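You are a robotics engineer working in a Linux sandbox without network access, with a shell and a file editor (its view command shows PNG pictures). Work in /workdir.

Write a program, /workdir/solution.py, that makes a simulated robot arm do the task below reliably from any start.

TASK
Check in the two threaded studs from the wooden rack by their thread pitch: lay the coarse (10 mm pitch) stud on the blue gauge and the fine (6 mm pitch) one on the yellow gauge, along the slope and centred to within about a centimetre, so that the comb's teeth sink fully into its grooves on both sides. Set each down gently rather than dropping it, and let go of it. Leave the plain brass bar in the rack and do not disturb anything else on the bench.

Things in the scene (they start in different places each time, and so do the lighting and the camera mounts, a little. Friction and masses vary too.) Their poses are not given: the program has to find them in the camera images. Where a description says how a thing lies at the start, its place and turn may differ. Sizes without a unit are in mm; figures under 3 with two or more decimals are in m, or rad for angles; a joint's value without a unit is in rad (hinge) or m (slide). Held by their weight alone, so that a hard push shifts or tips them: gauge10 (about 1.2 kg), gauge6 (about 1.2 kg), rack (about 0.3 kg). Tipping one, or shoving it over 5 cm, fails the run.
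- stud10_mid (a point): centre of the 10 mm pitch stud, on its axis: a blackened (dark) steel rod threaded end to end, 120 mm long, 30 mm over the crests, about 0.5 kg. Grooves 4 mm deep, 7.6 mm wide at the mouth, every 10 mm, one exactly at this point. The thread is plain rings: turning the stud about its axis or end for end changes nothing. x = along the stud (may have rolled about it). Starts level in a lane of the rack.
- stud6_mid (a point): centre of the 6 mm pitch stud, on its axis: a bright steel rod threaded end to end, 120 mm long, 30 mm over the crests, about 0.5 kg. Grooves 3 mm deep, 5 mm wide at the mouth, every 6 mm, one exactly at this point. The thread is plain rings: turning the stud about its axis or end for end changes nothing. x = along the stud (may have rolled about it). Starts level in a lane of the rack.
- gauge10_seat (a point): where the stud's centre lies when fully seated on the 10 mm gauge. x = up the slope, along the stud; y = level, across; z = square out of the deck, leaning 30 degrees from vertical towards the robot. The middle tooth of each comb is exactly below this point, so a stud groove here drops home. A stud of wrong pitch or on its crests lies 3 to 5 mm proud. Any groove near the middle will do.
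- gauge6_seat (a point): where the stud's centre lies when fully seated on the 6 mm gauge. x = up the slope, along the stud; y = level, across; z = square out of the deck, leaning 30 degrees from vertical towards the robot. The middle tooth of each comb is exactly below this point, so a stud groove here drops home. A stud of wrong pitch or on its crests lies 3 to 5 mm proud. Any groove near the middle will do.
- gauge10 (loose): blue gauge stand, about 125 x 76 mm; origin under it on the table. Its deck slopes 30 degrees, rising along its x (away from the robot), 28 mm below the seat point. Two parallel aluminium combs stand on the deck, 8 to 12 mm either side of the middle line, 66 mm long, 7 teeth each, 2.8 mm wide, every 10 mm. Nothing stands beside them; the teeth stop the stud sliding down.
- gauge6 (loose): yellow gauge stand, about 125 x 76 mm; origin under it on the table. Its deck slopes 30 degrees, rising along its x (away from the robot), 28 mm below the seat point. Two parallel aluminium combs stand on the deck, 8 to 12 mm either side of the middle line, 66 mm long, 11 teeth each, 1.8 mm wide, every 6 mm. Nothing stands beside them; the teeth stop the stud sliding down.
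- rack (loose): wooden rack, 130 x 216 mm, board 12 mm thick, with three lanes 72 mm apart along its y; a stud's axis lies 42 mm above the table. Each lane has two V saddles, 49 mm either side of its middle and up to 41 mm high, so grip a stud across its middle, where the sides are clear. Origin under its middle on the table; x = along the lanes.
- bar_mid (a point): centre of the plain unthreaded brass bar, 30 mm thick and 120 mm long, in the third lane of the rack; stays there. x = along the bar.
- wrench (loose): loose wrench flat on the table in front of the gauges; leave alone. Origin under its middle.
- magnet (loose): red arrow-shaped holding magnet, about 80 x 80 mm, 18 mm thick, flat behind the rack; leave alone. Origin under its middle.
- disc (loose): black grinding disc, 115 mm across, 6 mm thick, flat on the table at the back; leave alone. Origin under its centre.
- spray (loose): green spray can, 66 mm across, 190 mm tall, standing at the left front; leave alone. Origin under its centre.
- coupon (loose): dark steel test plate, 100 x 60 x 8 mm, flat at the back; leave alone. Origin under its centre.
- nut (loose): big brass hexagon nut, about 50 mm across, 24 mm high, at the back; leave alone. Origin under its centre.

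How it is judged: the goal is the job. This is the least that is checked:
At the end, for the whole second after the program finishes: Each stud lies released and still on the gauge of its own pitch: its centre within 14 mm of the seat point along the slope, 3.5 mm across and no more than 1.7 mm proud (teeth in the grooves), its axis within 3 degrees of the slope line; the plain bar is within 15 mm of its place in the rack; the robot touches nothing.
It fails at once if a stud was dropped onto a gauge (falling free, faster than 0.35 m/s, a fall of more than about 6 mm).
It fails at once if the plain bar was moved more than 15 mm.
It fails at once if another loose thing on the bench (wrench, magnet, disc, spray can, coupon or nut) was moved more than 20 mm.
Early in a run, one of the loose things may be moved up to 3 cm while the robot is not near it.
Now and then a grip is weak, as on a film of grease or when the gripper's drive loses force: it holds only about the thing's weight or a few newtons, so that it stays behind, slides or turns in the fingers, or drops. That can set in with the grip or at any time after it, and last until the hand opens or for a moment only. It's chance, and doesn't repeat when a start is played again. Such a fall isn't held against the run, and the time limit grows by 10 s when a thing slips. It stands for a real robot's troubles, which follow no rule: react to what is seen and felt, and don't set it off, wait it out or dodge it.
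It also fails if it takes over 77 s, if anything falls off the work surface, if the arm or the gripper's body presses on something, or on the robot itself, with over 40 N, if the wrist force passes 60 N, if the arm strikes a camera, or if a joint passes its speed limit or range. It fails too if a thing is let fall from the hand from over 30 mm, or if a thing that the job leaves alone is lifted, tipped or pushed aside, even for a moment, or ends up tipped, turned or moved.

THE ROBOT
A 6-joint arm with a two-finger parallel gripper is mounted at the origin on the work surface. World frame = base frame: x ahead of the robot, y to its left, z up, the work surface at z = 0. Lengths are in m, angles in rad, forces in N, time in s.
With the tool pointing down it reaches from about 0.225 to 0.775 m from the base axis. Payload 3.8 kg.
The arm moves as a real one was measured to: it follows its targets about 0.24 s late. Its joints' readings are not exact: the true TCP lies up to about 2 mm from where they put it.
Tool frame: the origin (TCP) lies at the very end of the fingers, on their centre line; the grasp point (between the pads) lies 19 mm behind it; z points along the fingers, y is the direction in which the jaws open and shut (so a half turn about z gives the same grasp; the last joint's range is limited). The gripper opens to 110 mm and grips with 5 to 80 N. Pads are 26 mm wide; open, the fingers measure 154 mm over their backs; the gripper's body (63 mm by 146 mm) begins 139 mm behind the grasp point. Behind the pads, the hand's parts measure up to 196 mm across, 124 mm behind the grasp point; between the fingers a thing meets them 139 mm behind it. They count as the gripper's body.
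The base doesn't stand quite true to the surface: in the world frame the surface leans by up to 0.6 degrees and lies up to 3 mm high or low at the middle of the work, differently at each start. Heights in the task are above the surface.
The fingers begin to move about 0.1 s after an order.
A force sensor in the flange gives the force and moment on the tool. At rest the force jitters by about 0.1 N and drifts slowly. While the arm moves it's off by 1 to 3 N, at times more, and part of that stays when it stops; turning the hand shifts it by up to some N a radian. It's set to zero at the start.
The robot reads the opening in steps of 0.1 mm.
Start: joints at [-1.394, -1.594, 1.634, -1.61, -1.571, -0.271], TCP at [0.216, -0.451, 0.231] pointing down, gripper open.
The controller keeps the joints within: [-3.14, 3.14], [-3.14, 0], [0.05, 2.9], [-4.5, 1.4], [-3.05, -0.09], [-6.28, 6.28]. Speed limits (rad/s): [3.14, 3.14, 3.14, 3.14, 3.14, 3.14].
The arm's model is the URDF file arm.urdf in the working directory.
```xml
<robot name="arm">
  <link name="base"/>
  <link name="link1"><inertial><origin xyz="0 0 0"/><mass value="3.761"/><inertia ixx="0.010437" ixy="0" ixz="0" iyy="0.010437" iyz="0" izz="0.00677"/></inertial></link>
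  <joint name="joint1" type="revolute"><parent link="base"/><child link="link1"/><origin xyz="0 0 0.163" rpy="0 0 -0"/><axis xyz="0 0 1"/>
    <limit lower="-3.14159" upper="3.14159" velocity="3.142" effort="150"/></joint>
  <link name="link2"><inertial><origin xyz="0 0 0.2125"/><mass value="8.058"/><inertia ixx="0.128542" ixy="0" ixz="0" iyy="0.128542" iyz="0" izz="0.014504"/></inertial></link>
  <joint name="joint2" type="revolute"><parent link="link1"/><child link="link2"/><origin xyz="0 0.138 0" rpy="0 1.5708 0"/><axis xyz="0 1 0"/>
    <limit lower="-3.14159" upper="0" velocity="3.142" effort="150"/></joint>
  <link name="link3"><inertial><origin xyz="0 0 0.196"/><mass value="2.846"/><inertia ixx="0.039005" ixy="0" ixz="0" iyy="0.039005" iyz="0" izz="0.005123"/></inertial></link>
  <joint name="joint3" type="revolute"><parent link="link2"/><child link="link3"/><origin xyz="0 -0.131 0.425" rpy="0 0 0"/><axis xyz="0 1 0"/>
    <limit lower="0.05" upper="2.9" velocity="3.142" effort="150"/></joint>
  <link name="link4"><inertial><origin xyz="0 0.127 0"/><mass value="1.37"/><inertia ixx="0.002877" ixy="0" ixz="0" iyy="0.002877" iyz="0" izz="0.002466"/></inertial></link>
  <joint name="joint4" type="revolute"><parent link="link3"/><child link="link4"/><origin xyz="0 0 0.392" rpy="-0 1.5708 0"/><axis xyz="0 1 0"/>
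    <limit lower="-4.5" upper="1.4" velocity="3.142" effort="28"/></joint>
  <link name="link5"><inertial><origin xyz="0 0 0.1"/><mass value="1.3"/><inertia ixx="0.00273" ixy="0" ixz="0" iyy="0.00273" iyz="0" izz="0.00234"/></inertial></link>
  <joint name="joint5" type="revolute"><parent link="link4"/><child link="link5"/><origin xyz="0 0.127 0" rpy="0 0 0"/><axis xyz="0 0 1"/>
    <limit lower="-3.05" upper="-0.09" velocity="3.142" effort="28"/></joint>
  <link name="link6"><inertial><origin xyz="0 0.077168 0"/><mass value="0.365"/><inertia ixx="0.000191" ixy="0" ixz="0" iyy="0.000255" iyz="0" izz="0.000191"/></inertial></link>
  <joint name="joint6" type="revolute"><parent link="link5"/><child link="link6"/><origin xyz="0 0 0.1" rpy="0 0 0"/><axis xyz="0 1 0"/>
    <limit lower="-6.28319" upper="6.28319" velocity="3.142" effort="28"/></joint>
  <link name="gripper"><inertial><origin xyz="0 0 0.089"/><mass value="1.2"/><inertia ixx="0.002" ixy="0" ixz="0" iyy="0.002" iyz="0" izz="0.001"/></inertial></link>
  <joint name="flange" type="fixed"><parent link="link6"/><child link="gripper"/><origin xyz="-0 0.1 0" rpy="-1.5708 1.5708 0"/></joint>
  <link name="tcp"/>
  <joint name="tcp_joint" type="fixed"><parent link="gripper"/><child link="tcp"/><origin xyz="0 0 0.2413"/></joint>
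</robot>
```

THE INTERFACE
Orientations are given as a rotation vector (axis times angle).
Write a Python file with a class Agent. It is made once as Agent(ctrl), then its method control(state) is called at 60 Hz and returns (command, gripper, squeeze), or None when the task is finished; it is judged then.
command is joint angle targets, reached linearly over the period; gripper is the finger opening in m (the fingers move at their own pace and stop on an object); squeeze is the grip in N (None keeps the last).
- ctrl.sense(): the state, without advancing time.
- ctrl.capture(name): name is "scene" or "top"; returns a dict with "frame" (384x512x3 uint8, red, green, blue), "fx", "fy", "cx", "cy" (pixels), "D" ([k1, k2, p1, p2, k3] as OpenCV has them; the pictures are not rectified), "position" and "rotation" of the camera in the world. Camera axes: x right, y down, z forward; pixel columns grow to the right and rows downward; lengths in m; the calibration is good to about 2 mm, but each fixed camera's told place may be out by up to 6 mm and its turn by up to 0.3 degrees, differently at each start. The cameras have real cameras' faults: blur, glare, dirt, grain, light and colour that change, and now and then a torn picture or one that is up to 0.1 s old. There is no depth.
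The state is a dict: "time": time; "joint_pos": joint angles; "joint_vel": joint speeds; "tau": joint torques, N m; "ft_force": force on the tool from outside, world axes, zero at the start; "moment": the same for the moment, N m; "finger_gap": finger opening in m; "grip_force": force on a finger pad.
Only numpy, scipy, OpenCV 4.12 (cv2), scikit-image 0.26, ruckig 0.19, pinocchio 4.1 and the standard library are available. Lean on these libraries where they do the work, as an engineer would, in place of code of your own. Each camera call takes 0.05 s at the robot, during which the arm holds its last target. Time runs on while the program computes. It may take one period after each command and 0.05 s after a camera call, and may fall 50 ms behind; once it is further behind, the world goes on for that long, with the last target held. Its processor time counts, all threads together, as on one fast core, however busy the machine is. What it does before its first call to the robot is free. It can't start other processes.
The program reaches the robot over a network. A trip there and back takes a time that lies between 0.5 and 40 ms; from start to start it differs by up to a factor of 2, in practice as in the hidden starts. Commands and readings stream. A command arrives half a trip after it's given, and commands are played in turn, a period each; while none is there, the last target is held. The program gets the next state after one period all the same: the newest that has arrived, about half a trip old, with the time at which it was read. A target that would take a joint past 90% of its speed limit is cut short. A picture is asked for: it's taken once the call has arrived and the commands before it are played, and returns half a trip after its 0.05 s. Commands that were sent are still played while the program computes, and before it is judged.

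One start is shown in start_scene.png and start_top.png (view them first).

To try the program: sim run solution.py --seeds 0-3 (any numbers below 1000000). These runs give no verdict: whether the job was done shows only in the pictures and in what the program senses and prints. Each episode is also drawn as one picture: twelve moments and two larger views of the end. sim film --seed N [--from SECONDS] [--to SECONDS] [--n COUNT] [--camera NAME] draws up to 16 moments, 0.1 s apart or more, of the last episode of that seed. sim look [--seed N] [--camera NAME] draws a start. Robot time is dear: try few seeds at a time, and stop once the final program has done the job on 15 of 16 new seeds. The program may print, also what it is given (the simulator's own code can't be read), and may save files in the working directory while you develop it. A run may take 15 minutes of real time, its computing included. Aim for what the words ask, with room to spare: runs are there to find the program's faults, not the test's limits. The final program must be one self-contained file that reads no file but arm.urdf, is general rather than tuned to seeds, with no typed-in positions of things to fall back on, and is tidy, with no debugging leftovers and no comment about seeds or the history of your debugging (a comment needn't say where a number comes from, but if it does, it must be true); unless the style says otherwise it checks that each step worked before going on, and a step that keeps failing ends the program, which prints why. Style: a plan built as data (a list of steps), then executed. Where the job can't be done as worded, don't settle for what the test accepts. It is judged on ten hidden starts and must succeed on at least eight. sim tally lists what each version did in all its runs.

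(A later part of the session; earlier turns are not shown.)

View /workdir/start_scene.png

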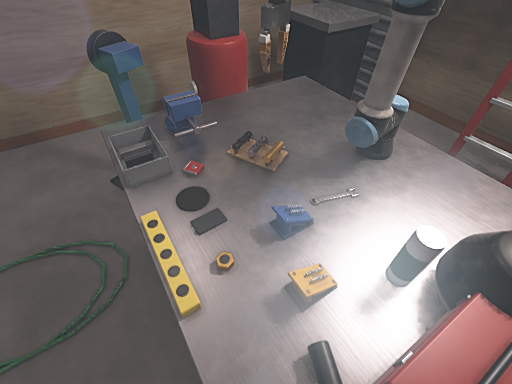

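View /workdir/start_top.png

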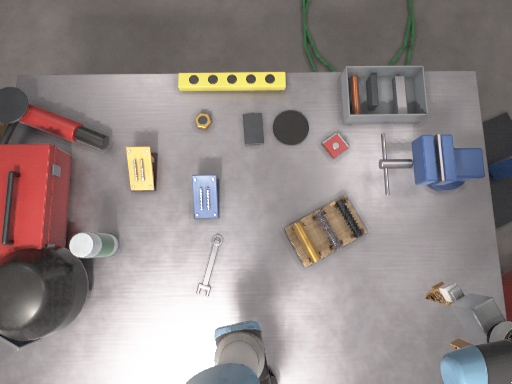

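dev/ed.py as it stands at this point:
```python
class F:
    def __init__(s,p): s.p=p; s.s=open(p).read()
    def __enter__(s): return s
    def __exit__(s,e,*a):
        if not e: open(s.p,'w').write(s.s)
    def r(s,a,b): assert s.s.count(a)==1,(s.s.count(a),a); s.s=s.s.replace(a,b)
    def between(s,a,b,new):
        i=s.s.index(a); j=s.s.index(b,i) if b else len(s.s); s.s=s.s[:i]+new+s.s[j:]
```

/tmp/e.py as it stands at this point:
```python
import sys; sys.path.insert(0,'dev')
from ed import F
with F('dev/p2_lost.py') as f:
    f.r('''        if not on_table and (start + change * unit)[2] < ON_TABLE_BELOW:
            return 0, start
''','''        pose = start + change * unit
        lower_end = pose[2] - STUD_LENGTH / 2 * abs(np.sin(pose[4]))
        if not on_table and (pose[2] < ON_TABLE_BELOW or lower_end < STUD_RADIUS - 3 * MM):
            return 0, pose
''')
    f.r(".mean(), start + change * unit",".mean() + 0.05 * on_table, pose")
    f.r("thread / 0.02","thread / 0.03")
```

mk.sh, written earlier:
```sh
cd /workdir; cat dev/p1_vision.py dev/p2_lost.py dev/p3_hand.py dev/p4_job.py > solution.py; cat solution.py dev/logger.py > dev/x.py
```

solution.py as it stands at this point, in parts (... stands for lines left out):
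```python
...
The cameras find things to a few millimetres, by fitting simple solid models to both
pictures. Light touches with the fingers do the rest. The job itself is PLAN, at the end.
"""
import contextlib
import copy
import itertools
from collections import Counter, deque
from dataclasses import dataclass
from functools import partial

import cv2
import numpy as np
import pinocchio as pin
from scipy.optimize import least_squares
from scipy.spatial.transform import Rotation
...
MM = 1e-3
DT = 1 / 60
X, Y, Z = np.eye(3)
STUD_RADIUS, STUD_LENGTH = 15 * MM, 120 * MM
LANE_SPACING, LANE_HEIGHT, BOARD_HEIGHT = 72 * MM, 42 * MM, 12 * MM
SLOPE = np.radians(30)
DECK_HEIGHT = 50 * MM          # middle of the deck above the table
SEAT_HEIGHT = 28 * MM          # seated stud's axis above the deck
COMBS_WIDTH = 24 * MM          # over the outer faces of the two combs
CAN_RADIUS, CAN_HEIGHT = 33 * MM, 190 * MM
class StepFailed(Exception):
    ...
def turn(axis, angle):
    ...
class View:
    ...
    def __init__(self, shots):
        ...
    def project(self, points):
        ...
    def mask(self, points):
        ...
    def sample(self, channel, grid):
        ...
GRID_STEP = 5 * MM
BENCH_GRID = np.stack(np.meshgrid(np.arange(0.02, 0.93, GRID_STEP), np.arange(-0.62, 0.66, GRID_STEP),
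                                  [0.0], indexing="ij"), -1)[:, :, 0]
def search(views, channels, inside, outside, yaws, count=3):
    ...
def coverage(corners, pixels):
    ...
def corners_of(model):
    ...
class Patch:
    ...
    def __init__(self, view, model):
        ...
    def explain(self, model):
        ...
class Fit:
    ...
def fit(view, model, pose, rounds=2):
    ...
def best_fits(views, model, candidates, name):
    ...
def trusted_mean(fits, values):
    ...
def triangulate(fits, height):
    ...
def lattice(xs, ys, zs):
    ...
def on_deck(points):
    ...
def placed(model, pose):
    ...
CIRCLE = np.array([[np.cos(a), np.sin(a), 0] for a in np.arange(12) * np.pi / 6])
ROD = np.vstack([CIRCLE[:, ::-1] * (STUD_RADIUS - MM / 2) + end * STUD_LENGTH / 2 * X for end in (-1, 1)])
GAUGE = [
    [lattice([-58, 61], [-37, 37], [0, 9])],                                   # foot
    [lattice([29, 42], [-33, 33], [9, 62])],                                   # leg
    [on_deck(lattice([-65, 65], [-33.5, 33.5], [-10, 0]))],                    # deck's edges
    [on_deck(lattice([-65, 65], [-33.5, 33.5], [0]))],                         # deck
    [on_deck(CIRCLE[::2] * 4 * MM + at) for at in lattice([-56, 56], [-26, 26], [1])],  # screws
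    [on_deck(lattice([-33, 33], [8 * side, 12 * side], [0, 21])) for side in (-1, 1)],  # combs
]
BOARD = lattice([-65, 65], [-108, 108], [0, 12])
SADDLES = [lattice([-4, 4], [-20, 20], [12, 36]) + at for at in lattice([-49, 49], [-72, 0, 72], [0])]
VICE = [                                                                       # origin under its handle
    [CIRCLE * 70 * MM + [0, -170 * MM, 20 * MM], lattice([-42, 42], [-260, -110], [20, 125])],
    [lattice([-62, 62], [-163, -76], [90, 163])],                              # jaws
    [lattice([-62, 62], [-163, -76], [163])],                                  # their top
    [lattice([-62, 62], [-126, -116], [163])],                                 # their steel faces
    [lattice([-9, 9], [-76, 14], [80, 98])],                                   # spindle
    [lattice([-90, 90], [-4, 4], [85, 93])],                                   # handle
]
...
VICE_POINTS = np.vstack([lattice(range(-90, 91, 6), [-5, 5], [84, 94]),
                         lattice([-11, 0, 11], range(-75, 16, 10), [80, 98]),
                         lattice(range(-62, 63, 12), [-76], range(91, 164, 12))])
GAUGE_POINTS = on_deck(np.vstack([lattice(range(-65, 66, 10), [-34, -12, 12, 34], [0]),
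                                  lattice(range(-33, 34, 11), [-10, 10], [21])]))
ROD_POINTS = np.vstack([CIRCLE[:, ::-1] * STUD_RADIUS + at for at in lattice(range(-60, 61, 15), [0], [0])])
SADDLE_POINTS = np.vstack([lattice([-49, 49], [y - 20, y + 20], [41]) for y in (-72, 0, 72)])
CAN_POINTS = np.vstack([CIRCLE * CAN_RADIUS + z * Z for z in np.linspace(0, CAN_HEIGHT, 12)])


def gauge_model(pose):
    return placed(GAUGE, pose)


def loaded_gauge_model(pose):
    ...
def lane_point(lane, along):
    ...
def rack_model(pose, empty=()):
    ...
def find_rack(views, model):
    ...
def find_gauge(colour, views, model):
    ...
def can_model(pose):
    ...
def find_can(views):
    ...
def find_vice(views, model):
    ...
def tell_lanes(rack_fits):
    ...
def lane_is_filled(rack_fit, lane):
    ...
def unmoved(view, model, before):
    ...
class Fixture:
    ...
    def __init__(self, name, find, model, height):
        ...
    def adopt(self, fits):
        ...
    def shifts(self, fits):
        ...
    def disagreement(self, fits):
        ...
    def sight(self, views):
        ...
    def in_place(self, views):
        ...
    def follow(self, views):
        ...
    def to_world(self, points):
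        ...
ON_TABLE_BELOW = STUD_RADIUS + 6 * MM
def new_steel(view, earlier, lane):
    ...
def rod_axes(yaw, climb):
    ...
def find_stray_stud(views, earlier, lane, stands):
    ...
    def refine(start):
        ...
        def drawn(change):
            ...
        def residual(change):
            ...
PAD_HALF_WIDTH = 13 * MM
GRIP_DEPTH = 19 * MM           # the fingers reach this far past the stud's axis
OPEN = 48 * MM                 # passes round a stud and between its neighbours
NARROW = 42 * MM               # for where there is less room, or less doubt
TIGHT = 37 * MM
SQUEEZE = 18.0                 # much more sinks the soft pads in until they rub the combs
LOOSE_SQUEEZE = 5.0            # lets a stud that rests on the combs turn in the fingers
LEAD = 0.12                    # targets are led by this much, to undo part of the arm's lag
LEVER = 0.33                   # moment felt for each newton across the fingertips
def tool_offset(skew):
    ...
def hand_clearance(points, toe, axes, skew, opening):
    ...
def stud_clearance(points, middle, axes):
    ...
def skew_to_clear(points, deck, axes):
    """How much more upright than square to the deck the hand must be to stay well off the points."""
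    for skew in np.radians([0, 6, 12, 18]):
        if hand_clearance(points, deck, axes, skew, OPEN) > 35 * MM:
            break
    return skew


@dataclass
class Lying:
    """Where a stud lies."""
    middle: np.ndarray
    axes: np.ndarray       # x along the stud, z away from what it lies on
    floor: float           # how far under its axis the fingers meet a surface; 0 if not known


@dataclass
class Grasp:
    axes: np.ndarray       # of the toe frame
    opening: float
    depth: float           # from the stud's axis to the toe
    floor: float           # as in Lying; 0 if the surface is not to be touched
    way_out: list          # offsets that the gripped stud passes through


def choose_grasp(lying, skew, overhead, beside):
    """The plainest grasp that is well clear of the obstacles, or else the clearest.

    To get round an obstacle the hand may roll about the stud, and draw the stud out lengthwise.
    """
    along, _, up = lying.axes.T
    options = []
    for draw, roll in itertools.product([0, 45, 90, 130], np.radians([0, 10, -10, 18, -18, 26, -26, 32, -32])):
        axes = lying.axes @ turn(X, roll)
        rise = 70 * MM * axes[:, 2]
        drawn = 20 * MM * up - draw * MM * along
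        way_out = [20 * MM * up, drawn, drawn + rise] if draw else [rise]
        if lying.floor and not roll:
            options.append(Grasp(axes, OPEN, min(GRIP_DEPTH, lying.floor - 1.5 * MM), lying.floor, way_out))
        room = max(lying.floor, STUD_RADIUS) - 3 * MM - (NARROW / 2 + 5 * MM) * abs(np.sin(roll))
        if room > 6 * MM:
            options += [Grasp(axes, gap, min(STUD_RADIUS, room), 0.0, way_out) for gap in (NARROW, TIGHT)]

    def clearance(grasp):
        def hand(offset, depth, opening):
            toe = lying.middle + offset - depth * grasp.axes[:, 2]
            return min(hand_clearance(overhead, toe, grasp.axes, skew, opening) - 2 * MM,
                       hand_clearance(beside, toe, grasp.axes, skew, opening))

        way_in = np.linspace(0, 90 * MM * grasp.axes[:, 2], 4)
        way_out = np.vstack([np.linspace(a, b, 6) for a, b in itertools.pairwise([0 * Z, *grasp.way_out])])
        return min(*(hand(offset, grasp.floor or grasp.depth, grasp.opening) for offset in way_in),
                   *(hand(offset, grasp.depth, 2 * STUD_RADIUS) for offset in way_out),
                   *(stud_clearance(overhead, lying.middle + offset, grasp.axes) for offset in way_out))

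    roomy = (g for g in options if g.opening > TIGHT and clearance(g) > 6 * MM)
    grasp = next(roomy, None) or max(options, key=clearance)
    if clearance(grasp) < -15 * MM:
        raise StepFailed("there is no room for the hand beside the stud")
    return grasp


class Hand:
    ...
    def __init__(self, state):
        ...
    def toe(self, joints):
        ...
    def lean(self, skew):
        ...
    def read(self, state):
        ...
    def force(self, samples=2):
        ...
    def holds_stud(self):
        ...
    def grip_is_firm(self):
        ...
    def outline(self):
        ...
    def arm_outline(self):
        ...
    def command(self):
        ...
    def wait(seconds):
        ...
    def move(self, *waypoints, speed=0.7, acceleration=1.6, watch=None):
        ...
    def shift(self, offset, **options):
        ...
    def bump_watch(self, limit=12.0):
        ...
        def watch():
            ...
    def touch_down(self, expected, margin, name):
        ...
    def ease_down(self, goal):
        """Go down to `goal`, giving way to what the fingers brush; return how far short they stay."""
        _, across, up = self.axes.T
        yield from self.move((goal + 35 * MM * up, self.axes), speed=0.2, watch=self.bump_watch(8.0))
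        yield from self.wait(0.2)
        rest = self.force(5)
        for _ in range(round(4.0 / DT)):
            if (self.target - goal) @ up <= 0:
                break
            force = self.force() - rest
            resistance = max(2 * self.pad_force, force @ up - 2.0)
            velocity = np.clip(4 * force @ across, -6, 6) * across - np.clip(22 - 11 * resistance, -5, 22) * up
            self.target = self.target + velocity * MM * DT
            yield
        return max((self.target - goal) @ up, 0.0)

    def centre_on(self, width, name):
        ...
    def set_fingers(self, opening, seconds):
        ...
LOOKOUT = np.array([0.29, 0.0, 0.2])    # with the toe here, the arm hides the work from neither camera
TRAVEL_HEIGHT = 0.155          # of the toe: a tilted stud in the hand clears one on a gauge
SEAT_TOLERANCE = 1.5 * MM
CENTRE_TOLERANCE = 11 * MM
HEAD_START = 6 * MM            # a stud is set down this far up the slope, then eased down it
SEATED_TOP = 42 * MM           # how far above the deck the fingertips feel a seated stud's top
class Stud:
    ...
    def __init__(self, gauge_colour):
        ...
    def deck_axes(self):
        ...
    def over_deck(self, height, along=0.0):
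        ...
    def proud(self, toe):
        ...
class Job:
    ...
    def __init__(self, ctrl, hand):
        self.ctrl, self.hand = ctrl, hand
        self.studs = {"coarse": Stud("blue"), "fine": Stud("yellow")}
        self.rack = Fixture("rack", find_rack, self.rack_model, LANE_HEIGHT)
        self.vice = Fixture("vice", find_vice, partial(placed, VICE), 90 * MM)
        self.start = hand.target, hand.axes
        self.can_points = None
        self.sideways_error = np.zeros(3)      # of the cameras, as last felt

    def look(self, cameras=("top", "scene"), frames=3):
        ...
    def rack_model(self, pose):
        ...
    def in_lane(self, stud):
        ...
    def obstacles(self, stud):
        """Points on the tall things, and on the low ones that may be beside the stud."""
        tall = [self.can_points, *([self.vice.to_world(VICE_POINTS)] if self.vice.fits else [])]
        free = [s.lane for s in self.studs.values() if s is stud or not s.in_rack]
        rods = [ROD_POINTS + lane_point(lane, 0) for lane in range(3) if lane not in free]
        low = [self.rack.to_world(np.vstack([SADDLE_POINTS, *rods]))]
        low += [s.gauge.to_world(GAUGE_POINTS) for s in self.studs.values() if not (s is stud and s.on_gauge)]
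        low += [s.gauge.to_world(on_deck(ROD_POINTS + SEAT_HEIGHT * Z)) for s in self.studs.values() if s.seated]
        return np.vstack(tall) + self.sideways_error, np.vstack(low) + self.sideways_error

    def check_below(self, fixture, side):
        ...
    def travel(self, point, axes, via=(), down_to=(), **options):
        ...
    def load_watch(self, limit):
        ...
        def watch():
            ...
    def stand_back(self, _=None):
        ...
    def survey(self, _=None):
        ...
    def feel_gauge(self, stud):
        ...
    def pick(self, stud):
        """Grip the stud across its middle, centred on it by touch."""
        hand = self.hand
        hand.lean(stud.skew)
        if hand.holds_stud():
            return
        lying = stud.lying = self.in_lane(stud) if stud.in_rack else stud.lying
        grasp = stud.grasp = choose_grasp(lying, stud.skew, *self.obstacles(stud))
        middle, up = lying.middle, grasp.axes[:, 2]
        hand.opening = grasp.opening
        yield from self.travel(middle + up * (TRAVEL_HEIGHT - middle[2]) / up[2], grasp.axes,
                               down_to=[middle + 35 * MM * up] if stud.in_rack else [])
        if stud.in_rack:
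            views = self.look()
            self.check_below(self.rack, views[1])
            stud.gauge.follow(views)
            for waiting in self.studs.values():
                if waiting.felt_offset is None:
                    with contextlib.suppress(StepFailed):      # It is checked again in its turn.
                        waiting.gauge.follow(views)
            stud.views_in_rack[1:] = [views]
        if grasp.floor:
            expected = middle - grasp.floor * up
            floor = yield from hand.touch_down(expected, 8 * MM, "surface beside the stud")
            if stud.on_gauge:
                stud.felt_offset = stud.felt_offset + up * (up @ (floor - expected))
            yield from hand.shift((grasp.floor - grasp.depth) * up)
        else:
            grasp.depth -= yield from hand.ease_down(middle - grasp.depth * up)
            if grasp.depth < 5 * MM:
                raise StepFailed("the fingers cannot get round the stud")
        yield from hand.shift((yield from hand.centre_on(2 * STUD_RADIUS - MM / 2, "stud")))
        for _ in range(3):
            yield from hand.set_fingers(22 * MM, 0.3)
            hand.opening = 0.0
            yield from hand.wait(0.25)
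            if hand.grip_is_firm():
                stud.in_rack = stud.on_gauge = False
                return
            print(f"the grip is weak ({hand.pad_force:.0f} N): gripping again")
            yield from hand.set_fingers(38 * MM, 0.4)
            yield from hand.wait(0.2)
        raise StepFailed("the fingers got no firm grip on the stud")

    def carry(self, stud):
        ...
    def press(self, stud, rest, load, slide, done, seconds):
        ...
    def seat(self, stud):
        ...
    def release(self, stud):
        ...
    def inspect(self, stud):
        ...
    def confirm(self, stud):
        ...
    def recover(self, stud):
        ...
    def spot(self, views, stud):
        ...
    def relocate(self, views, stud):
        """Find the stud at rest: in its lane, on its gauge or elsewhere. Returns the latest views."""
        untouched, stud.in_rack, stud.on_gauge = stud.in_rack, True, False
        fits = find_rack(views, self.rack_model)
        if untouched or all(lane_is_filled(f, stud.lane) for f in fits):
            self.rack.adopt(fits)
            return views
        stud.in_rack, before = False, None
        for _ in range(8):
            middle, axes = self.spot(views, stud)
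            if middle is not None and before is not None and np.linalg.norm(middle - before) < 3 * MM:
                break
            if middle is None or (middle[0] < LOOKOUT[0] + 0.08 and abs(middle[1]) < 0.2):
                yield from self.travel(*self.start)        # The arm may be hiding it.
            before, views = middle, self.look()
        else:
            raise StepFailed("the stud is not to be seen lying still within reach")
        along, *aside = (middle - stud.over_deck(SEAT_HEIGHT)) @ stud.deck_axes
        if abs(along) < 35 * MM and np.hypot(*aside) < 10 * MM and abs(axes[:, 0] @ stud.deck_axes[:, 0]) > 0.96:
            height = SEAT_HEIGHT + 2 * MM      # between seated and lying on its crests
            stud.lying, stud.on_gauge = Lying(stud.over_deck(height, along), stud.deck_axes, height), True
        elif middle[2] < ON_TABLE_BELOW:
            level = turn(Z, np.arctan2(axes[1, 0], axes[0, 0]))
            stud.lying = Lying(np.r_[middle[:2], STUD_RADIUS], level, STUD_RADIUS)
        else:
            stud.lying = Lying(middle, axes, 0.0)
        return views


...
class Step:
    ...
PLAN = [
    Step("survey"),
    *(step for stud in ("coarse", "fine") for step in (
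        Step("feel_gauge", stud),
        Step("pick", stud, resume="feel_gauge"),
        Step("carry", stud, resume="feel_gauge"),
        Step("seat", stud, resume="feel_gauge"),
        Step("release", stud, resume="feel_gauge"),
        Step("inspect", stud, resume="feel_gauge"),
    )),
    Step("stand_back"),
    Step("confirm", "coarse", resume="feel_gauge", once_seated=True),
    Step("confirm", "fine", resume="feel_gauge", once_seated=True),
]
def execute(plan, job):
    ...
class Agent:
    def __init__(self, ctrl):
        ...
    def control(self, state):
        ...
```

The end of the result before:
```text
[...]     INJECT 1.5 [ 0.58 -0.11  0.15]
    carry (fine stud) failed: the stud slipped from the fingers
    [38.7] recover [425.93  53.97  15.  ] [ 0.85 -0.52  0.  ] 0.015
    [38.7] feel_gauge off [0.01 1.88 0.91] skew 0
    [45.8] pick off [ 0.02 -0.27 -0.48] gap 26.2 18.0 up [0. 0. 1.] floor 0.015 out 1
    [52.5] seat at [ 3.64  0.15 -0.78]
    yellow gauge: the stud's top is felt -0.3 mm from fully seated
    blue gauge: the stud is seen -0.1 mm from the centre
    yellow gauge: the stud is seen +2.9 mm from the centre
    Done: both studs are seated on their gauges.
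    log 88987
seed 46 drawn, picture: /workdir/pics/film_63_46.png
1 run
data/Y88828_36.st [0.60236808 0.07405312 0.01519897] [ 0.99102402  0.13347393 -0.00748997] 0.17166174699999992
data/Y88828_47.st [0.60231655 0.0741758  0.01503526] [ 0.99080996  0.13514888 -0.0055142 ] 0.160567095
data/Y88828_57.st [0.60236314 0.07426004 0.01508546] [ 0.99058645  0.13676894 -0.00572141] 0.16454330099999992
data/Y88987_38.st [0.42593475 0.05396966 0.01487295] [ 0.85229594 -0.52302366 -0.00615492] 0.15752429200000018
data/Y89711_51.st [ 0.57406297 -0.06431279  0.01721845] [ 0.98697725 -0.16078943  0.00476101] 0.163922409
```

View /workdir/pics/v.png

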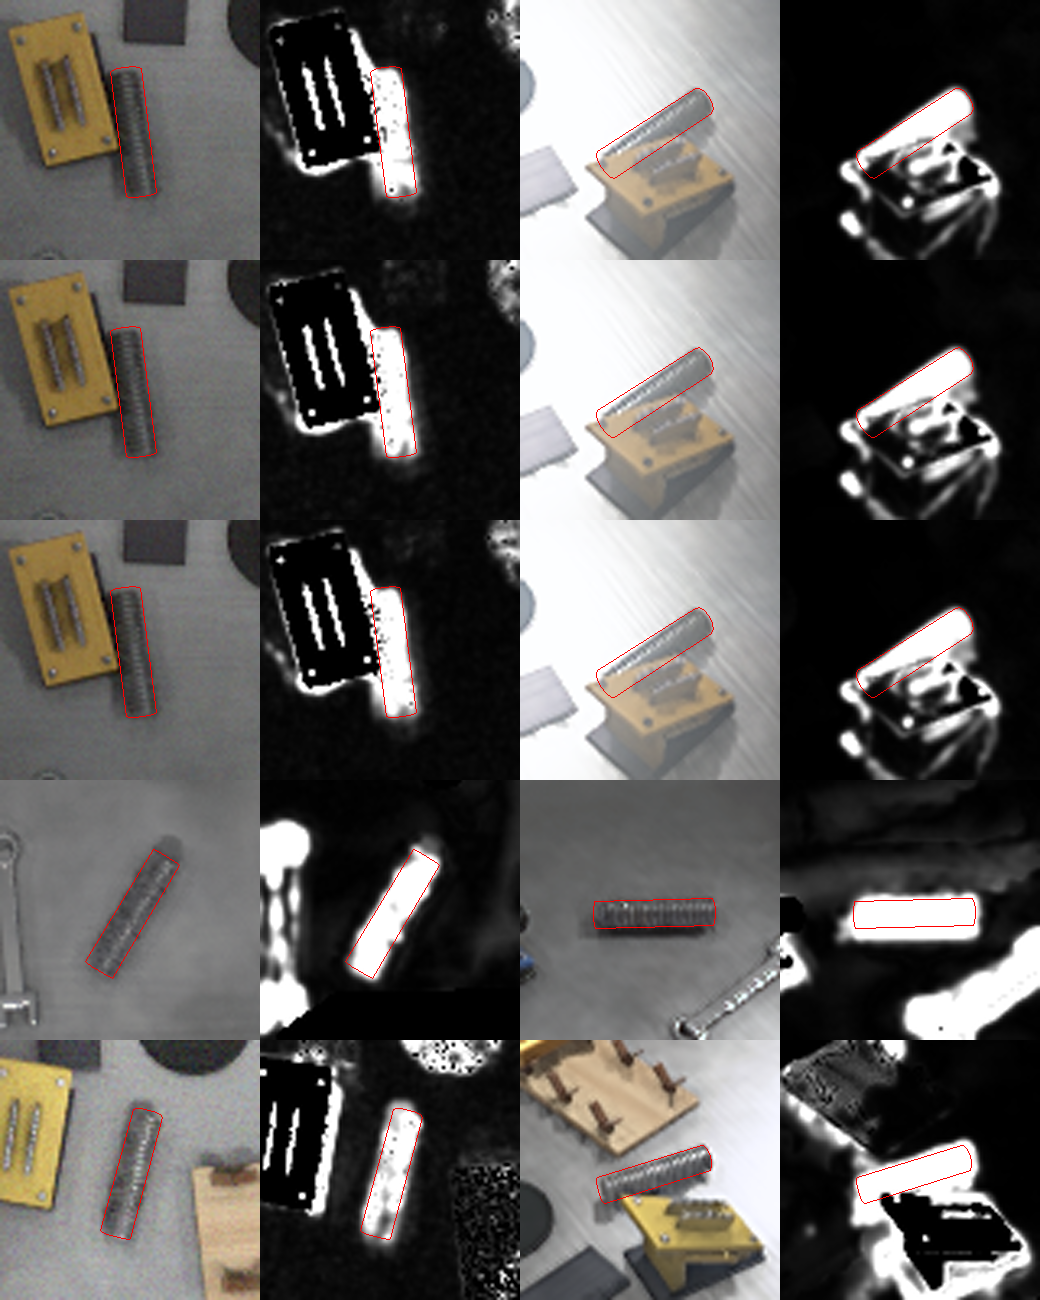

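```bash
cd /workdir; cat > /tmp/e.py <<'E'
import sys; sys.path.insert(0,'dev')
from ed import F
with F('dev/p1_vision.py') as f:
    f.r("CAN_POINTS =","BOARD_POINTS = lattice(range(-65, 66, 13), range(-108, 109, 12), [12])\nCAN_POINTS =")
    f.r("from dataclasses import dataclass\n","from dataclasses import dataclass, replace\n")
with F('dev/p3_hand.py') as f:
    f.r("passes through\n","passes through\n    room: float = 0.0      # least distance from the obstacles\n")
    f.r('''    if clearance(grasp) < -15 * MM:
        raise StepFailed("there is no room for the hand beside the stud")
    return grasp
''','''    return replace(grasp, room=clearance(grasp))
''')
    f.r("        room = max(lying","        deepest = max(lying"); f.r("if room > 6","if deepest > 6"); f.r("STUD_RADIUS, room)","STUD_RADIUS, deepest)")
    f.r("for _ in range(round(4.0 / DT))","for _ in range(round(3.0 / DT))")
with F('dev/p4_job.py') as f:
    f.r("as last felt\n","as last felt\n        self.table_height = 0.0                # as felt at the rack\n")
    f.r("        return np.vstack(tall) + self.sideways_error, np.vstack(low) + self.sideways_error","""        if stud.lying.floor == STUD_RADIUS:
            low.append(self.rack.to_world(BOARD_POINTS))
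        return np.vstack(tall) + self.sideways_error, np.vstack(low) + self.sideways_error""")
    f.between("        lying = stud.lying = self.in_lane","        hand.opening = grasp.opening",'''        if stud.in_rack:
            stud.lying = self.in_lane(stud)
        grasp = choose_grasp(stud.lying, stud.skew, *self.obstacles(stud))
        if stud.lying.floor == STUD_RADIUS and not (grasp.floor and grasp.room > 6 * MM):
            yield from self.slide_clear(stud, grasp)
            grasp = choose_grasp(stud.lying, stud.skew, *self.obstacles(stud))
        yield from self.grip(stud, stud.lying.middle, grasp)

    def slide_clear(self, stud, cramped):
        """If a stud on the table has more room at one end, grip that and draw its middle there."""
        hand, lying = self.hand, stud.lying
        ends = [side * 45 * MM * lying.axes[:, 0] for side in (-1, 1)]
        grasps = [choose_grasp(replace(lying, middle=lying.middle + end), stud.skew, *self.obstacles(stud))
                  for end in ends]
        end, grasp = max(zip(ends, grasps), key=lambda option: option[1].room)
        if grasp.room > cramped.room + 3 * MM:
            yield from self.grip(stud, lying.middle + end, grasp)
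            yield from hand.shift(end + MM * Z, speed=0.1, watch=hand.bump_watch())
            yield from hand.set_fingers(grasp.opening, 0.4)
            lying.middle = lying.middle + end

    def grip(self, stud, middle, grasp):
        """Grip the stud round the point `middle` of its axis."""
        hand, up = self.hand, grasp.axes[:, 2]
        if grasp.room < -15 * MM:
            raise StepFailed("there is no room for the hand beside the stud")
        stud.grasp = grasp
''')
    f.r('''            if stud.on_gauge:
                stud.felt''','''            if stud.in_rack:
                self.table_height = floor[2] - BOARD_HEIGHT
            elif stud.on_gauge:
                stud.felt''')
    f.r("np.r_[middle[:2], STUD_RADIUS]","np.r_[middle[:2], self.table_height + STUD_RADIUS]")
    f.r("Lying(middle, axes, 0.0)","Lying(middle + self.table_height * Z, axes, 0.0)")
    f.s=f.s.replace("stud.lying.floor == STUD_RADIUS","stud.lying.on_table")
with F('dev/p3_hand.py') as f:
    f.r("0 if not known\n","0 if not known\n\n    @property\n    def on_table(self):\n        return self.floor == STUD_RADIUS\n")
E
python3 /tmp/e.py; sh dev/mk.sh; (cat dev/x.py; echo WHEN=1.5; cat dev/inject.py) > dev/xi16.py; sim run dev/xi16.py --seeds 16; sed -n '/^# -* the job/,$p' solution.py; awk 'length>120' solution.py; wc -l solution.py
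```

```text
seed 16: ran (71.8 s, 2.39 s of it while the program computed)
  peaks (forces smoothed over 0.04 s; joint_speed as a share of its limit): {'wrist_N': 7.58, 'joint_speed': 0.64}
  printed:
    [7.6] feel_gauge off [0.   0.7  5.52] skew 0
    [13.3] pick off [0.01 3.76 5.81] gap 26.4 17.9 up [0. 0. 1.] floor 0.030 out 1
    [20.5] seat at [ 2.23  0.22 -0.54]
    blue gauge: the stud's top is felt -0.1 mm from fully seated
    [28.0] feel_gauge off [ 0.01 -0.11  5.8 ] skew 0
    [33.5] pick off [-0.1   4.37  6.41] gap 24.3 19.2 up [0. 0. 1.] floor 0.030 out 1
    carry (fine stud) failed: the stud slipped from the fingers
    [36.1] recover [ 473.94 -329.83   40.63] [ 0.99 -0.15  0.  ] 0.030000000000000002
    [36.1] feel_gauge off [ 0.01 -0.11  5.8 ] skew 0
    [41.8] pick off [-0.03  4.82  6.29] gap 24.5 17.6 up [0. 0. 1.] floor 0.030 out 1
    INJECT 1.5 [ 0.54 -0.11  0.15]
    carry (fine stud) failed: the stud slipped from the fingers
    [45.0] recover [601.17  71.22  19.97] [0.99 0.15 0.  ] 0.015
    [45.0] feel_gauge off [ 0.03 -0.36  5.79] skew 0
    [59.3] pick off [ 0.04  0.01 -1.78] gap 24.3 17.6 up [0. 0. 1.] floor 0.015 out 1
    [65.2] seat at [ 4.71  0.1  -0.11]
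    yellow gauge: the stud's top is felt -0.1 mm from fully seated
    blue gauge: the stud is seen -3.8 mm from the centre
    yellow gauge: the stud is seen -2.5 mm from the centre
    Done: both studs are seated on their gauges.
    log 88828
seed 16 drawn, picture: /workdir/pics/film_64_16.png
1 run
# ---------------------------------------------------------------- the job

LOOKOUT = np.array([0.29, 0.0, 0.2])    # with the toe here, the arm hides the work from neither camera
TRAVEL_HEIGHT = 0.155          # of the toe: a tilted stud in the hand clears one on a gauge
SEAT_TOLERANCE = 1.5 * MM
CENTRE_TOLERANCE = 11 * MM
HEAD_START = 6 * MM            # a stud is set down this far up the slope, then eased down it
SEATED_TOP = 42 * MM           # how far above the deck the fingertips feel a seated stud's top


class Stud:
    """A stud, its gauge, and what has been learnt of the two."""

    def __init__(self, gauge_colour):
        self.gauge = Fixture(f"{gauge_colour} gauge", partial(find_gauge, gauge_colour), gauge_model, DECK_HEIGHT)
        self.felt_offset = None        # from the middle of the deck as seen to the same as felt
        self.lane = self.lying = self.skew = self.grasp = None
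        self.views_in_rack = []        # first and last pair of views before it was picked
        self.in_rack, self.on_gauge, self.seated = True, False, False

    @property
    def deck_axes(self):
        return rod_axes(self.gauge.yaw, SLOPE)

    def over_deck(self, height, along=0.0):
        return self.gauge.middle + self.felt_offset + self.deck_axes @ [along, 0, height]

    def proud(self, toe):
        """How far above its seat the held stud is when the toe is at `toe`."""
        return (toe - self.over_deck(SEAT_HEIGHT - self.grasp.depth)) @ self.deck_axes[:, 2]


class Job:
    """The actions that the plan is made of. Each checks its result and raises StepFailed."""

    def __init__(self, ctrl, hand):
        self.ctrl, self.hand = ctrl, hand
        self.studs = {"coarse": Stud("blue"), "fine": Stud("yellow")}
        self.rack = Fixture("rack", find_rack, self.rack_model, LANE_HEIGHT)
        self.vice = Fixture("vice", find_vice, partial(placed, VICE), 90 * MM)
        self.start = hand.target, hand.axes
        self.can_points = None
        self.sideways_error = np.zeros(3)      # of the cameras, as last felt
        self.table_height = 0.0                # as felt at the rack

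    def look(self, cameras=("top", "scene"), frames=3):
        # The side view is taken first: if it still holds later on, so does the top view.
        shots = {name: [self.ctrl.capture(name) for _ in range(frames)] for name in reversed(cameras)}
        return [View(shots[name]) for name in cameras]

    def rack_model(self, pose):
        return rack_model(pose, empty=[s.lane for s in self.studs.values() if not s.in_rack])

    def in_lane(self, stud):
        axes = turn(Z, self.rack.yaw)
        along = np.mean([f.pose[3 + stud.lane] for f in self.rack.fits])
        middle = self.rack.to_world(lane_point(stud.lane, along))
        return Lying(middle + axes[:, 1] * (axes[:, 1] @ self.sideways_error), axes, LANE_HEIGHT - BOARD_HEIGHT)

    def obstacles(self, stud):
        """Points on the tall things, and on the low ones that may be beside the stud."""
        tall = [self.can_points, *([self.vice.to_world(VICE_POINTS)] if self.vice.fits else [])]
        free = [s.lane for s in self.studs.values() if s is stud or not s.in_rack]
        rods = [ROD_POINTS + lane_point(lane, 0) for lane in range(3) if lane not in free]
        low = [self.rack.to_world(np.vstack([SADDLE_POINTS, *rods]))]
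        low += [s.gauge.to_world(GAUGE_POINTS) for s in self.studs.values() if not (s is stud and s.on_gauge)]
        low += [s.gauge.to_world(on_deck(ROD_POINTS + SEAT_HEIGHT * Z)) for s in self.studs.values() if s.seated]
        if stud.lying.on_table:
            low.append(self.rack.to_world(BOARD_POINTS))
        return np.vstack(tall) + self.sideways_error, np.vstack(low) + self.sideways_error

    def check_below(self, fixture, side):
        """With the hand over the fixture: the side view must still show it where it was."""
        side = copy.copy(side)
        side.hidden = side.mask(self.hand.outline())
        if not unmoved(side, fixture.model, fixture.fits[1]):
            raise StepFailed(f"the {fixture.name} has been moved")

    def travel(self, point, axes, via=(), down_to=(), **options):
        """Rise, by way of the offsets in `via`, go to above `point`, then to the points in `down_to`."""
        hand = self.hand
        rising = [hand.target + offset for offset in via]
        last = rising[-1] if rising else hand.target
        if len(via) == 1 and np.allclose(via[0][:2], 0):
            rising = []
        if last[2] < TRAVEL_HEIGHT:
            rising.append(np.r_[last[:2], TRAVEL_HEIGHT])
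        above = np.r_[point[:2], max(point[2], TRAVEL_HEIGHT)]
        options.setdefault("watch", hand.bump_watch(22.0))
        yield from hand.move(*[(p, hand.axes) for p in rising], *[(p, axes) for p in (above, *down_to)], **options)
        yield from hand.wait(0.1)

    def load_watch(self, limit):
        bump = self.hand.bump_watch(limit)

        def watch():
            if not self.hand.holds_stud():
                raise StepFailed("the stud slipped from the fingers")
            bump()
        return watch

    def stand_back(self, _=None):
        self.hand.lean(0.0)
        yield from self.travel(LOOKOUT, np.eye(3))

    def survey(self, _=None):
        """Find the rack and which rod is which, the gauges, and the tall things near them."""
        views = self.look(frames=5)
        fits = find_rack(views, rack_model)
        self.studs["coarse"].lane, self.studs["fine"].lane = tell_lanes(fits)
        self.rack.adopt(fits)
        for stud in self.studs.values():
            stud.gauge.sight(views)
            stud.views_in_rack = [views]
        self.can_points = CAN_POINTS + np.r_[find_can(views), 0]
        with contextlib.suppress(StepFailed):      # The job does not need there to be a vice.
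            self.vice.sight(views)
        yield from self.hand.wait(0.1)

    def feel_gauge(self, stud):
        """Touch the deck for its height and a comb's side for the middle line."""
        if stud.felt_offset is not None:
            return
        hand, (_, across, up) = self.hand, stud.deck_axes.T
        known = [s.felt_offset for s in self.studs.values() if s.felt_offset is not None]
        expected = stud.gauge.middle + sum(axis * (axis @ offset) for offset in known for axis in (across, up))
        stud.skew = skew_to_clear(self.can_points, expected, stud.deck_axes)
        hand.lean(stud.skew)
        hand.opening = NARROW if known else OPEN
        yield from self.travel(expected, stud.deck_axes, down_to=[expected + 45 * MM * up])
        self.check_below(stud.gauge, *self.look(["scene"]))
        deck = yield from hand.touch_down(expected, (5 if known else 11) * MM, "deck")
        if (deck - expected) @ up > 10 * MM:
            raise StepFailed("the fingers met something above the deck")
        yield from hand.shift(7 * MM * up)
        aside = yield from hand.centre_on(COMBS_WIDTH + MM, "combs")
        hand.opening = OPEN
        yield from hand.shift(aside)
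        stud.felt_offset = deck + aside - stud.gauge.middle
        self.sideways_error = across * (across @ stud.felt_offset)

    def pick(self, stud):
        """Grip the stud across its middle, centred on it by touch."""
        hand = self.hand
        hand.lean(stud.skew)
        if hand.holds_stud():
            return
        if stud.in_rack:
            stud.lying = self.in_lane(stud)
        grasp = choose_grasp(stud.lying, stud.skew, *self.obstacles(stud))
        if stud.lying.on_table and not (grasp.floor and grasp.room > 6 * MM):
            yield from self.slide_clear(stud, grasp)
            grasp = choose_grasp(stud.lying, stud.skew, *self.obstacles(stud))
        yield from self.grip(stud, stud.lying.middle, grasp)

    def slide_clear(self, stud, cramped):
        """If a stud on the table has more room at one end, grip that and draw its middle there."""
        hand, lying = self.hand, stud.lying
        ends = [side * 45 * MM * lying.axes[:, 0] for side in (-1, 1)]
        grasps = [choose_grasp(replace(lying, middle=lying.middle + end), stud.skew, *self.obstacles(stud))
                  for end in ends]
        end, grasp = max(zip(ends, grasps), key=lambda option: option[1].room)
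        if grasp.room > cramped.room + 3 * MM:
            yield from self.grip(stud, lying.middle + end, grasp)
            yield from hand.shift(end + MM * Z, speed=0.1, watch=hand.bump_watch())
            yield from hand.set_fingers(grasp.opening, 0.4)
            lying.middle = lying.middle + end

    def grip(self, stud, middle, grasp):
        """Grip the stud round the point `middle` of its axis."""
        hand, up = self.hand, grasp.axes[:, 2]
        if grasp.room < -15 * MM:
            raise StepFailed("there is no room for the hand beside the stud")
        stud.grasp = grasp
        hand.opening = grasp.opening
        yield from self.travel(middle + up * (TRAVEL_HEIGHT - middle[2]) / up[2], grasp.axes,
                               down_to=[middle + 35 * MM * up] if stud.in_rack else [])
        if stud.in_rack:
            views = self.look()
            self.check_below(self.rack, views[1])
            stud.gauge.follow(views)
            for waiting in self.studs.values():
                if waiting.felt_offset is None:
                    with contextlib.suppress(StepFailed):      # It is checked again in its turn.
                        waiting.gauge.follow(views)
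            stud.views_in_rack[1:] = [views]
        if grasp.floor:
            expected = middle - grasp.floor * up
            floor = yield from hand.touch_down(expected, 8 * MM, "surface beside the stud")
            if stud.in_rack:
                self.table_height = floor[2] - BOARD_HEIGHT
            elif stud.on_gauge:
                stud.felt_offset = stud.felt_offset + up * (up @ (floor - expected))
            yield from hand.shift((grasp.floor - grasp.depth) * up)
        else:
            grasp.depth -= yield from hand.ease_down(middle - grasp.depth * up)
            if grasp.depth < 5 * MM:
                raise StepFailed("the fingers cannot get round the stud")
        yield from hand.shift((yield from hand.centre_on(2 * STUD_RADIUS - MM / 2, "stud")))
        for _ in range(3):
            yield from hand.set_fingers(22 * MM, 0.3)
            hand.opening = 0.0
            yield from hand.wait(0.25)
            if hand.grip_is_firm():
                stud.in_rack = stud.on_gauge = False
                return
            print(f"the grip is weak ({hand.pad_force:.0f} N): gripping again")
            yield from hand.set_fingers(38 * MM, 0.4)
            yield from hand.wait(0.2)
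        raise StepFailed("the fingers got no firm grip on the stud")

    def carry(self, stud):
        """Lift the stud out and bring it over its gauge, tilted to the slope."""
        via, stud.grasp.way_out = stud.grasp.way_out, []
        yield from self.travel(stud.over_deck(50 * MM), stud.deck_axes, via, speed=0.55, acceleration=1.0,
                               watch=self.load_watch(25.0))
        self.check_below(stud.gauge, *self.look(["scene"]))

    def press(self, stud, rest, load, slide, done, seconds):
        """Press the stud on with `load` and down the slope with `slide`, giving way sideways.

        Returns whether done(force on the stud, in the deck's axes) came true in time.
        """
        hand, axes = self.hand, stud.deck_axes
        watch = self.load_watch(20.0)
        for _ in range(round(seconds / DT)):
            if done((hand.force(6) - rest) @ axes):
                return True
            force = (hand.force(3) - rest) @ axes
            proud = stud.proud(hand.target)
            if proud < stud.grasp.depth - SEAT_HEIGHT + 2 * MM:      # the fingers are almost on the deck
                raise StepFailed("the stud did not meet the combs")
            excess = force - [slide, 0, load]
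            excess[:2] -= np.clip(excess[:2], -0.25, 0.25)
            velocity = np.clip(excess * [1.2, 0.8, 1.2], [-3.5, -2, -6], [3, 2, 3])
            if force[2] < 1.5 and not slide:       # Still in the air: hurry until near the teeth.
                velocity[2] = -np.interp(proud / MM, [6, 13], [6, 26])
            hand.target = hand.target + axes @ velocity * MM * DT
            yield
            watch()
        return False

    def seat(self, stud):
        """Lower the stud onto the combs, ease it down the slope until the teeth stop it, and unload it."""
        hand = self.hand
        above = stud.over_deck(SEAT_HEIGHT - stud.grasp.depth + 32 * MM, along=HEAD_START)
        yield from hand.move((above, stud.deck_axes), acceleration=0.8, watch=self.load_watch(18.0))
        yield from hand.wait(0.35)
        press = partial(self.press, stud, hand.force(10))
        if not (yield from press(3.0, 0.0, lambda force: force[2] > 2.0, 6.0)):
            raise StepFailed("the stud did not come to rest on the combs")
        shifted = stud.proud(hand.position) > 6.5 * MM
        for loose in (True,) if shifted else (False, True):
            if loose:      # The stud has shifted in the fingers: let it turn flat onto the combs.
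                hand.squeeze = LOOSE_SQUEEZE
                yield from hand.wait(0.2)
                yield from press(7.0, 1.5, lambda force: force[2] > 6.0, 7.0)
            yield from press(2.2, 4.2, lambda force: force[0] > max(2.6, force[2]), 4.0)
            yield from press(4.8, 1.0, lambda force: force[2] > 3.6 and force[0] < 1.9, 1.5)
            if stud.proud(hand.position) < SEAT_TOLERANCE:
                break

    def release(self, stud):
        hand = self.hand
        yield from hand.set_fingers(32 * MM, 0.45 if stud.proud(hand.position) < SEAT_TOLERANCE else 1.3)
        hand.opening, hand.squeeze = OPEN, SQUEEZE
        yield from hand.wait(0.25)
        if hand.gap < 36 * MM:
            raise StepFailed("the fingers did not open")

    def inspect(self, stud):
        """Touch the top of the released stud with closed fingers: it must not lie proud."""
        hand = self.hand
        top = stud.over_deck(SEATED_TOP)
        up = stud.deck_axes[:, 2]
        yield from hand.move((top + 12 * MM * up, stud.deck_axes))
        hand.opening = 3 * MM
        yield from hand.wait(0.35)
        touched = yield from hand.touch_down(top, 7 * MM, "stud on the gauge")
        yield from hand.shift(8 * MM * up)
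        proud = (touched - top) @ up
        print(f"{stud.gauge.name}: the stud's top is felt {proud / MM:+.1f} mm from fully seated")
        if abs(proud) > SEAT_TOLERANCE:
            raise StepFailed("the stud is not seated")
        stud.seated = True

    def confirm(self, stud):
        """With the arm stood back: the cameras must show the stud centred on its gauge."""
        fits = [fit(view, loaded_gauge_model, np.r_[before.pose, 0])
                for view, before in zip(self.look(), stud.gauge.fits)]
        along = np.average([f.pose[3] for f in fits], weights=[f.misfit ** -2 for f in fits])
        best = min(fits, key=lambda f: f.misfit)
        stud_tint, deck_tint = np.abs(best.colours[[len(GAUGE), 3], 0])
        print(f"{stud.gauge.name}: the stud is seen {along / MM:+.1f} mm from the centre")
        if abs(along) > CENTRE_TOLERANCE or stud_tint > 0.6 * deck_tint:
            stud.seated = False
            raise StepFailed("the stud does not lie centred on its gauge")
        yield

    def recover(self, stud):
        """Stand back and find the stud and its gauge again."""
        hand = self.hand
        hand.target, hand.squeeze = hand.target + np.clip(hand.position - hand.target, -3 * MM, 3 * MM), SQUEEZE
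        yield from hand.wait(0.25)
        if stud is None:
            return
        if not hand.holds_stud():
            hand.opening = NARROW
        if hand.target[2] < TRAVEL_HEIGHT - 30 * MM:
            yield from hand.shift(45 * MM * hand.axes[:, 2], acceleration=1.0)
        yield from self.stand_back()
        views = self.look(frames=4)
        if not hand.holds_stud():
            views = yield from self.relocate(views, stud)
        if not stud.on_gauge and not stud.gauge.in_place(views):
            fits = stud.gauge.find(views, gauge_model)
            if stud.in_rack and stud.gauge.disagreement(fits) > 2.5 * MM:
                stud.felt_offset = None
            stud.gauge.adopt(fits)

    def spot(self, views, stud):
        """Look for the stud outside its lane, with both cameras shifted so that they agree on its gauge."""
        views = [copy.copy(view) for view in views]
        truth = stud.gauge.middle + self.sideways_error
        for view, seen in zip(views, stud.gauge.fits):
            view.position = view.position + np.r_[truth[:2] - seen.pose[:2], 0]
            view.hidden = view.mask(self.hand.arm_outline())
            for other in self.studs.values():
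                if other.seated:
                    view.hidden |= view.mask(1.2 * ROD @ other.deck_axes.T + other.over_deck(SEAT_HEIGHT))
        lane = self.in_lane(stud)
        stands = [s.gauge.to_world(corners_of(GAUGE)) + self.sideways_error for s in self.studs.values()]
        return find_stray_stud(views, stud.views_in_rack, ROD @ lane.axes.T + lane.middle, stands)

    def relocate(self, views, stud):
        """Find the stud at rest: in its lane, on its gauge or elsewhere. Returns the latest views."""
        untouched, stud.in_rack, stud.on_gauge = stud.in_rack, True, False
        fits = find_rack(views, self.rack_model)
        if untouched or all(lane_is_filled(f, stud.lane) for f in fits):
            self.rack.adopt(fits)
            return views
        stud.in_rack, before = False, None
        for _ in range(8):
            middle, axes = self.spot(views, stud)
            if middle is not None and before is not None and np.linalg.norm(middle - before) < 3 * MM:
                break
            if middle is None or (middle[0] < LOOKOUT[0] + 0.08 and abs(middle[1]) < 0.2):
                yield from self.travel(*self.start)        # The arm may be hiding it.
            before, views = middle, self.look()
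        else:
            raise StepFailed("the stud is not to be seen lying still within reach")
        along, *aside = (middle - stud.over_deck(SEAT_HEIGHT)) @ stud.deck_axes
        if abs(along) < 35 * MM and np.hypot(*aside) < 10 * MM and abs(axes[:, 0] @ stud.deck_axes[:, 0]) > 0.96:
            height = SEAT_HEIGHT + 2 * MM      # between seated and lying on its crests
            stud.lying, stud.on_gauge = Lying(stud.over_deck(height, along), stud.deck_axes, height), True
        elif middle[2] < ON_TABLE_BELOW:
            level = turn(Z, np.arctan2(axes[1, 0], axes[0, 0]))
            stud.lying = Lying(np.r_[middle[:2], self.table_height + STUD_RADIUS], level, STUD_RADIUS)
        else:
            stud.lying = Lying(middle + self.table_height * Z, axes, 0.0)
        return views


# ---------------------------------------------------------------- the plan

@dataclass(frozen=True)
class Step:
    action: str                # a method of Job
    stud: str = None
    resume: str = None         # after a failure, the action to go back to, if not this one
    once_seated: bool = False  # whether the step is still done when its stud is seated
    tries: int = 3


PLAN = [
    Step("survey"),
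    *(step for stud in ("coarse", "fine") for step in (
        Step("feel_gauge", stud),
        Step("pick", stud, resume="feel_gauge"),
        Step("carry", stud, resume="feel_gauge"),
        Step("seat", stud, resume="feel_gauge"),
        Step("release", stud, resume="feel_gauge"),
        Step("inspect", stud, resume="feel_gauge"),
    )),
    Step("stand_back"),
    Step("confirm", "coarse", resume="feel_gauge", once_seated=True),
    Step("confirm", "fine", resume="feel_gauge", once_seated=True),
]


def execute(plan, job):
    """Run the steps in turn. After a failure, recover and resume; stop if a step keeps failing."""
    places = {(step.action, step.stud): index for index, step in enumerate(plan)}
    failures, index = Counter(), 0
    while index < len(plan):
        step = plan[index]
        stud = job.studs.get(step.stud)
        name = f"{step.action} ({step.stud} stud)" if stud else step.action
        try:
            if step.once_seated or not (stud and stud.seated):
                yield from getattr(job, step.action)(stud)
            index += 1
            continue
        except StepFailed as failure:
            print(f"{name} failed: {failure}")
        failures[step] += 1
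        if failures[step] == step.tries:
            print(f"Stopping: {name} failed {step.tries} times.")
            return
        try:
            yield from job.recover(stud)
        except StepFailed as failure:
            print(f"Stopping: could not recover, as {failure}.")
            return
        index = places[step.resume or step.action, step.stud]
    print("Done: both studs are seated on their gauges.")


class Agent:
    def __init__(self, ctrl):
        self.hand = Hand(ctrl.sense())
        self.run = execute(PLAN, Job(ctrl, self.hand))

    def control(self, state):
        self.hand.read(state)
        try:
            next(self.run)
            while True:
                try:
                    return self.hand.command()
                except StepFailed as failure:
                    self.run.throw(failure)
        except StopIteration:
            return None
1144 solution.py
```

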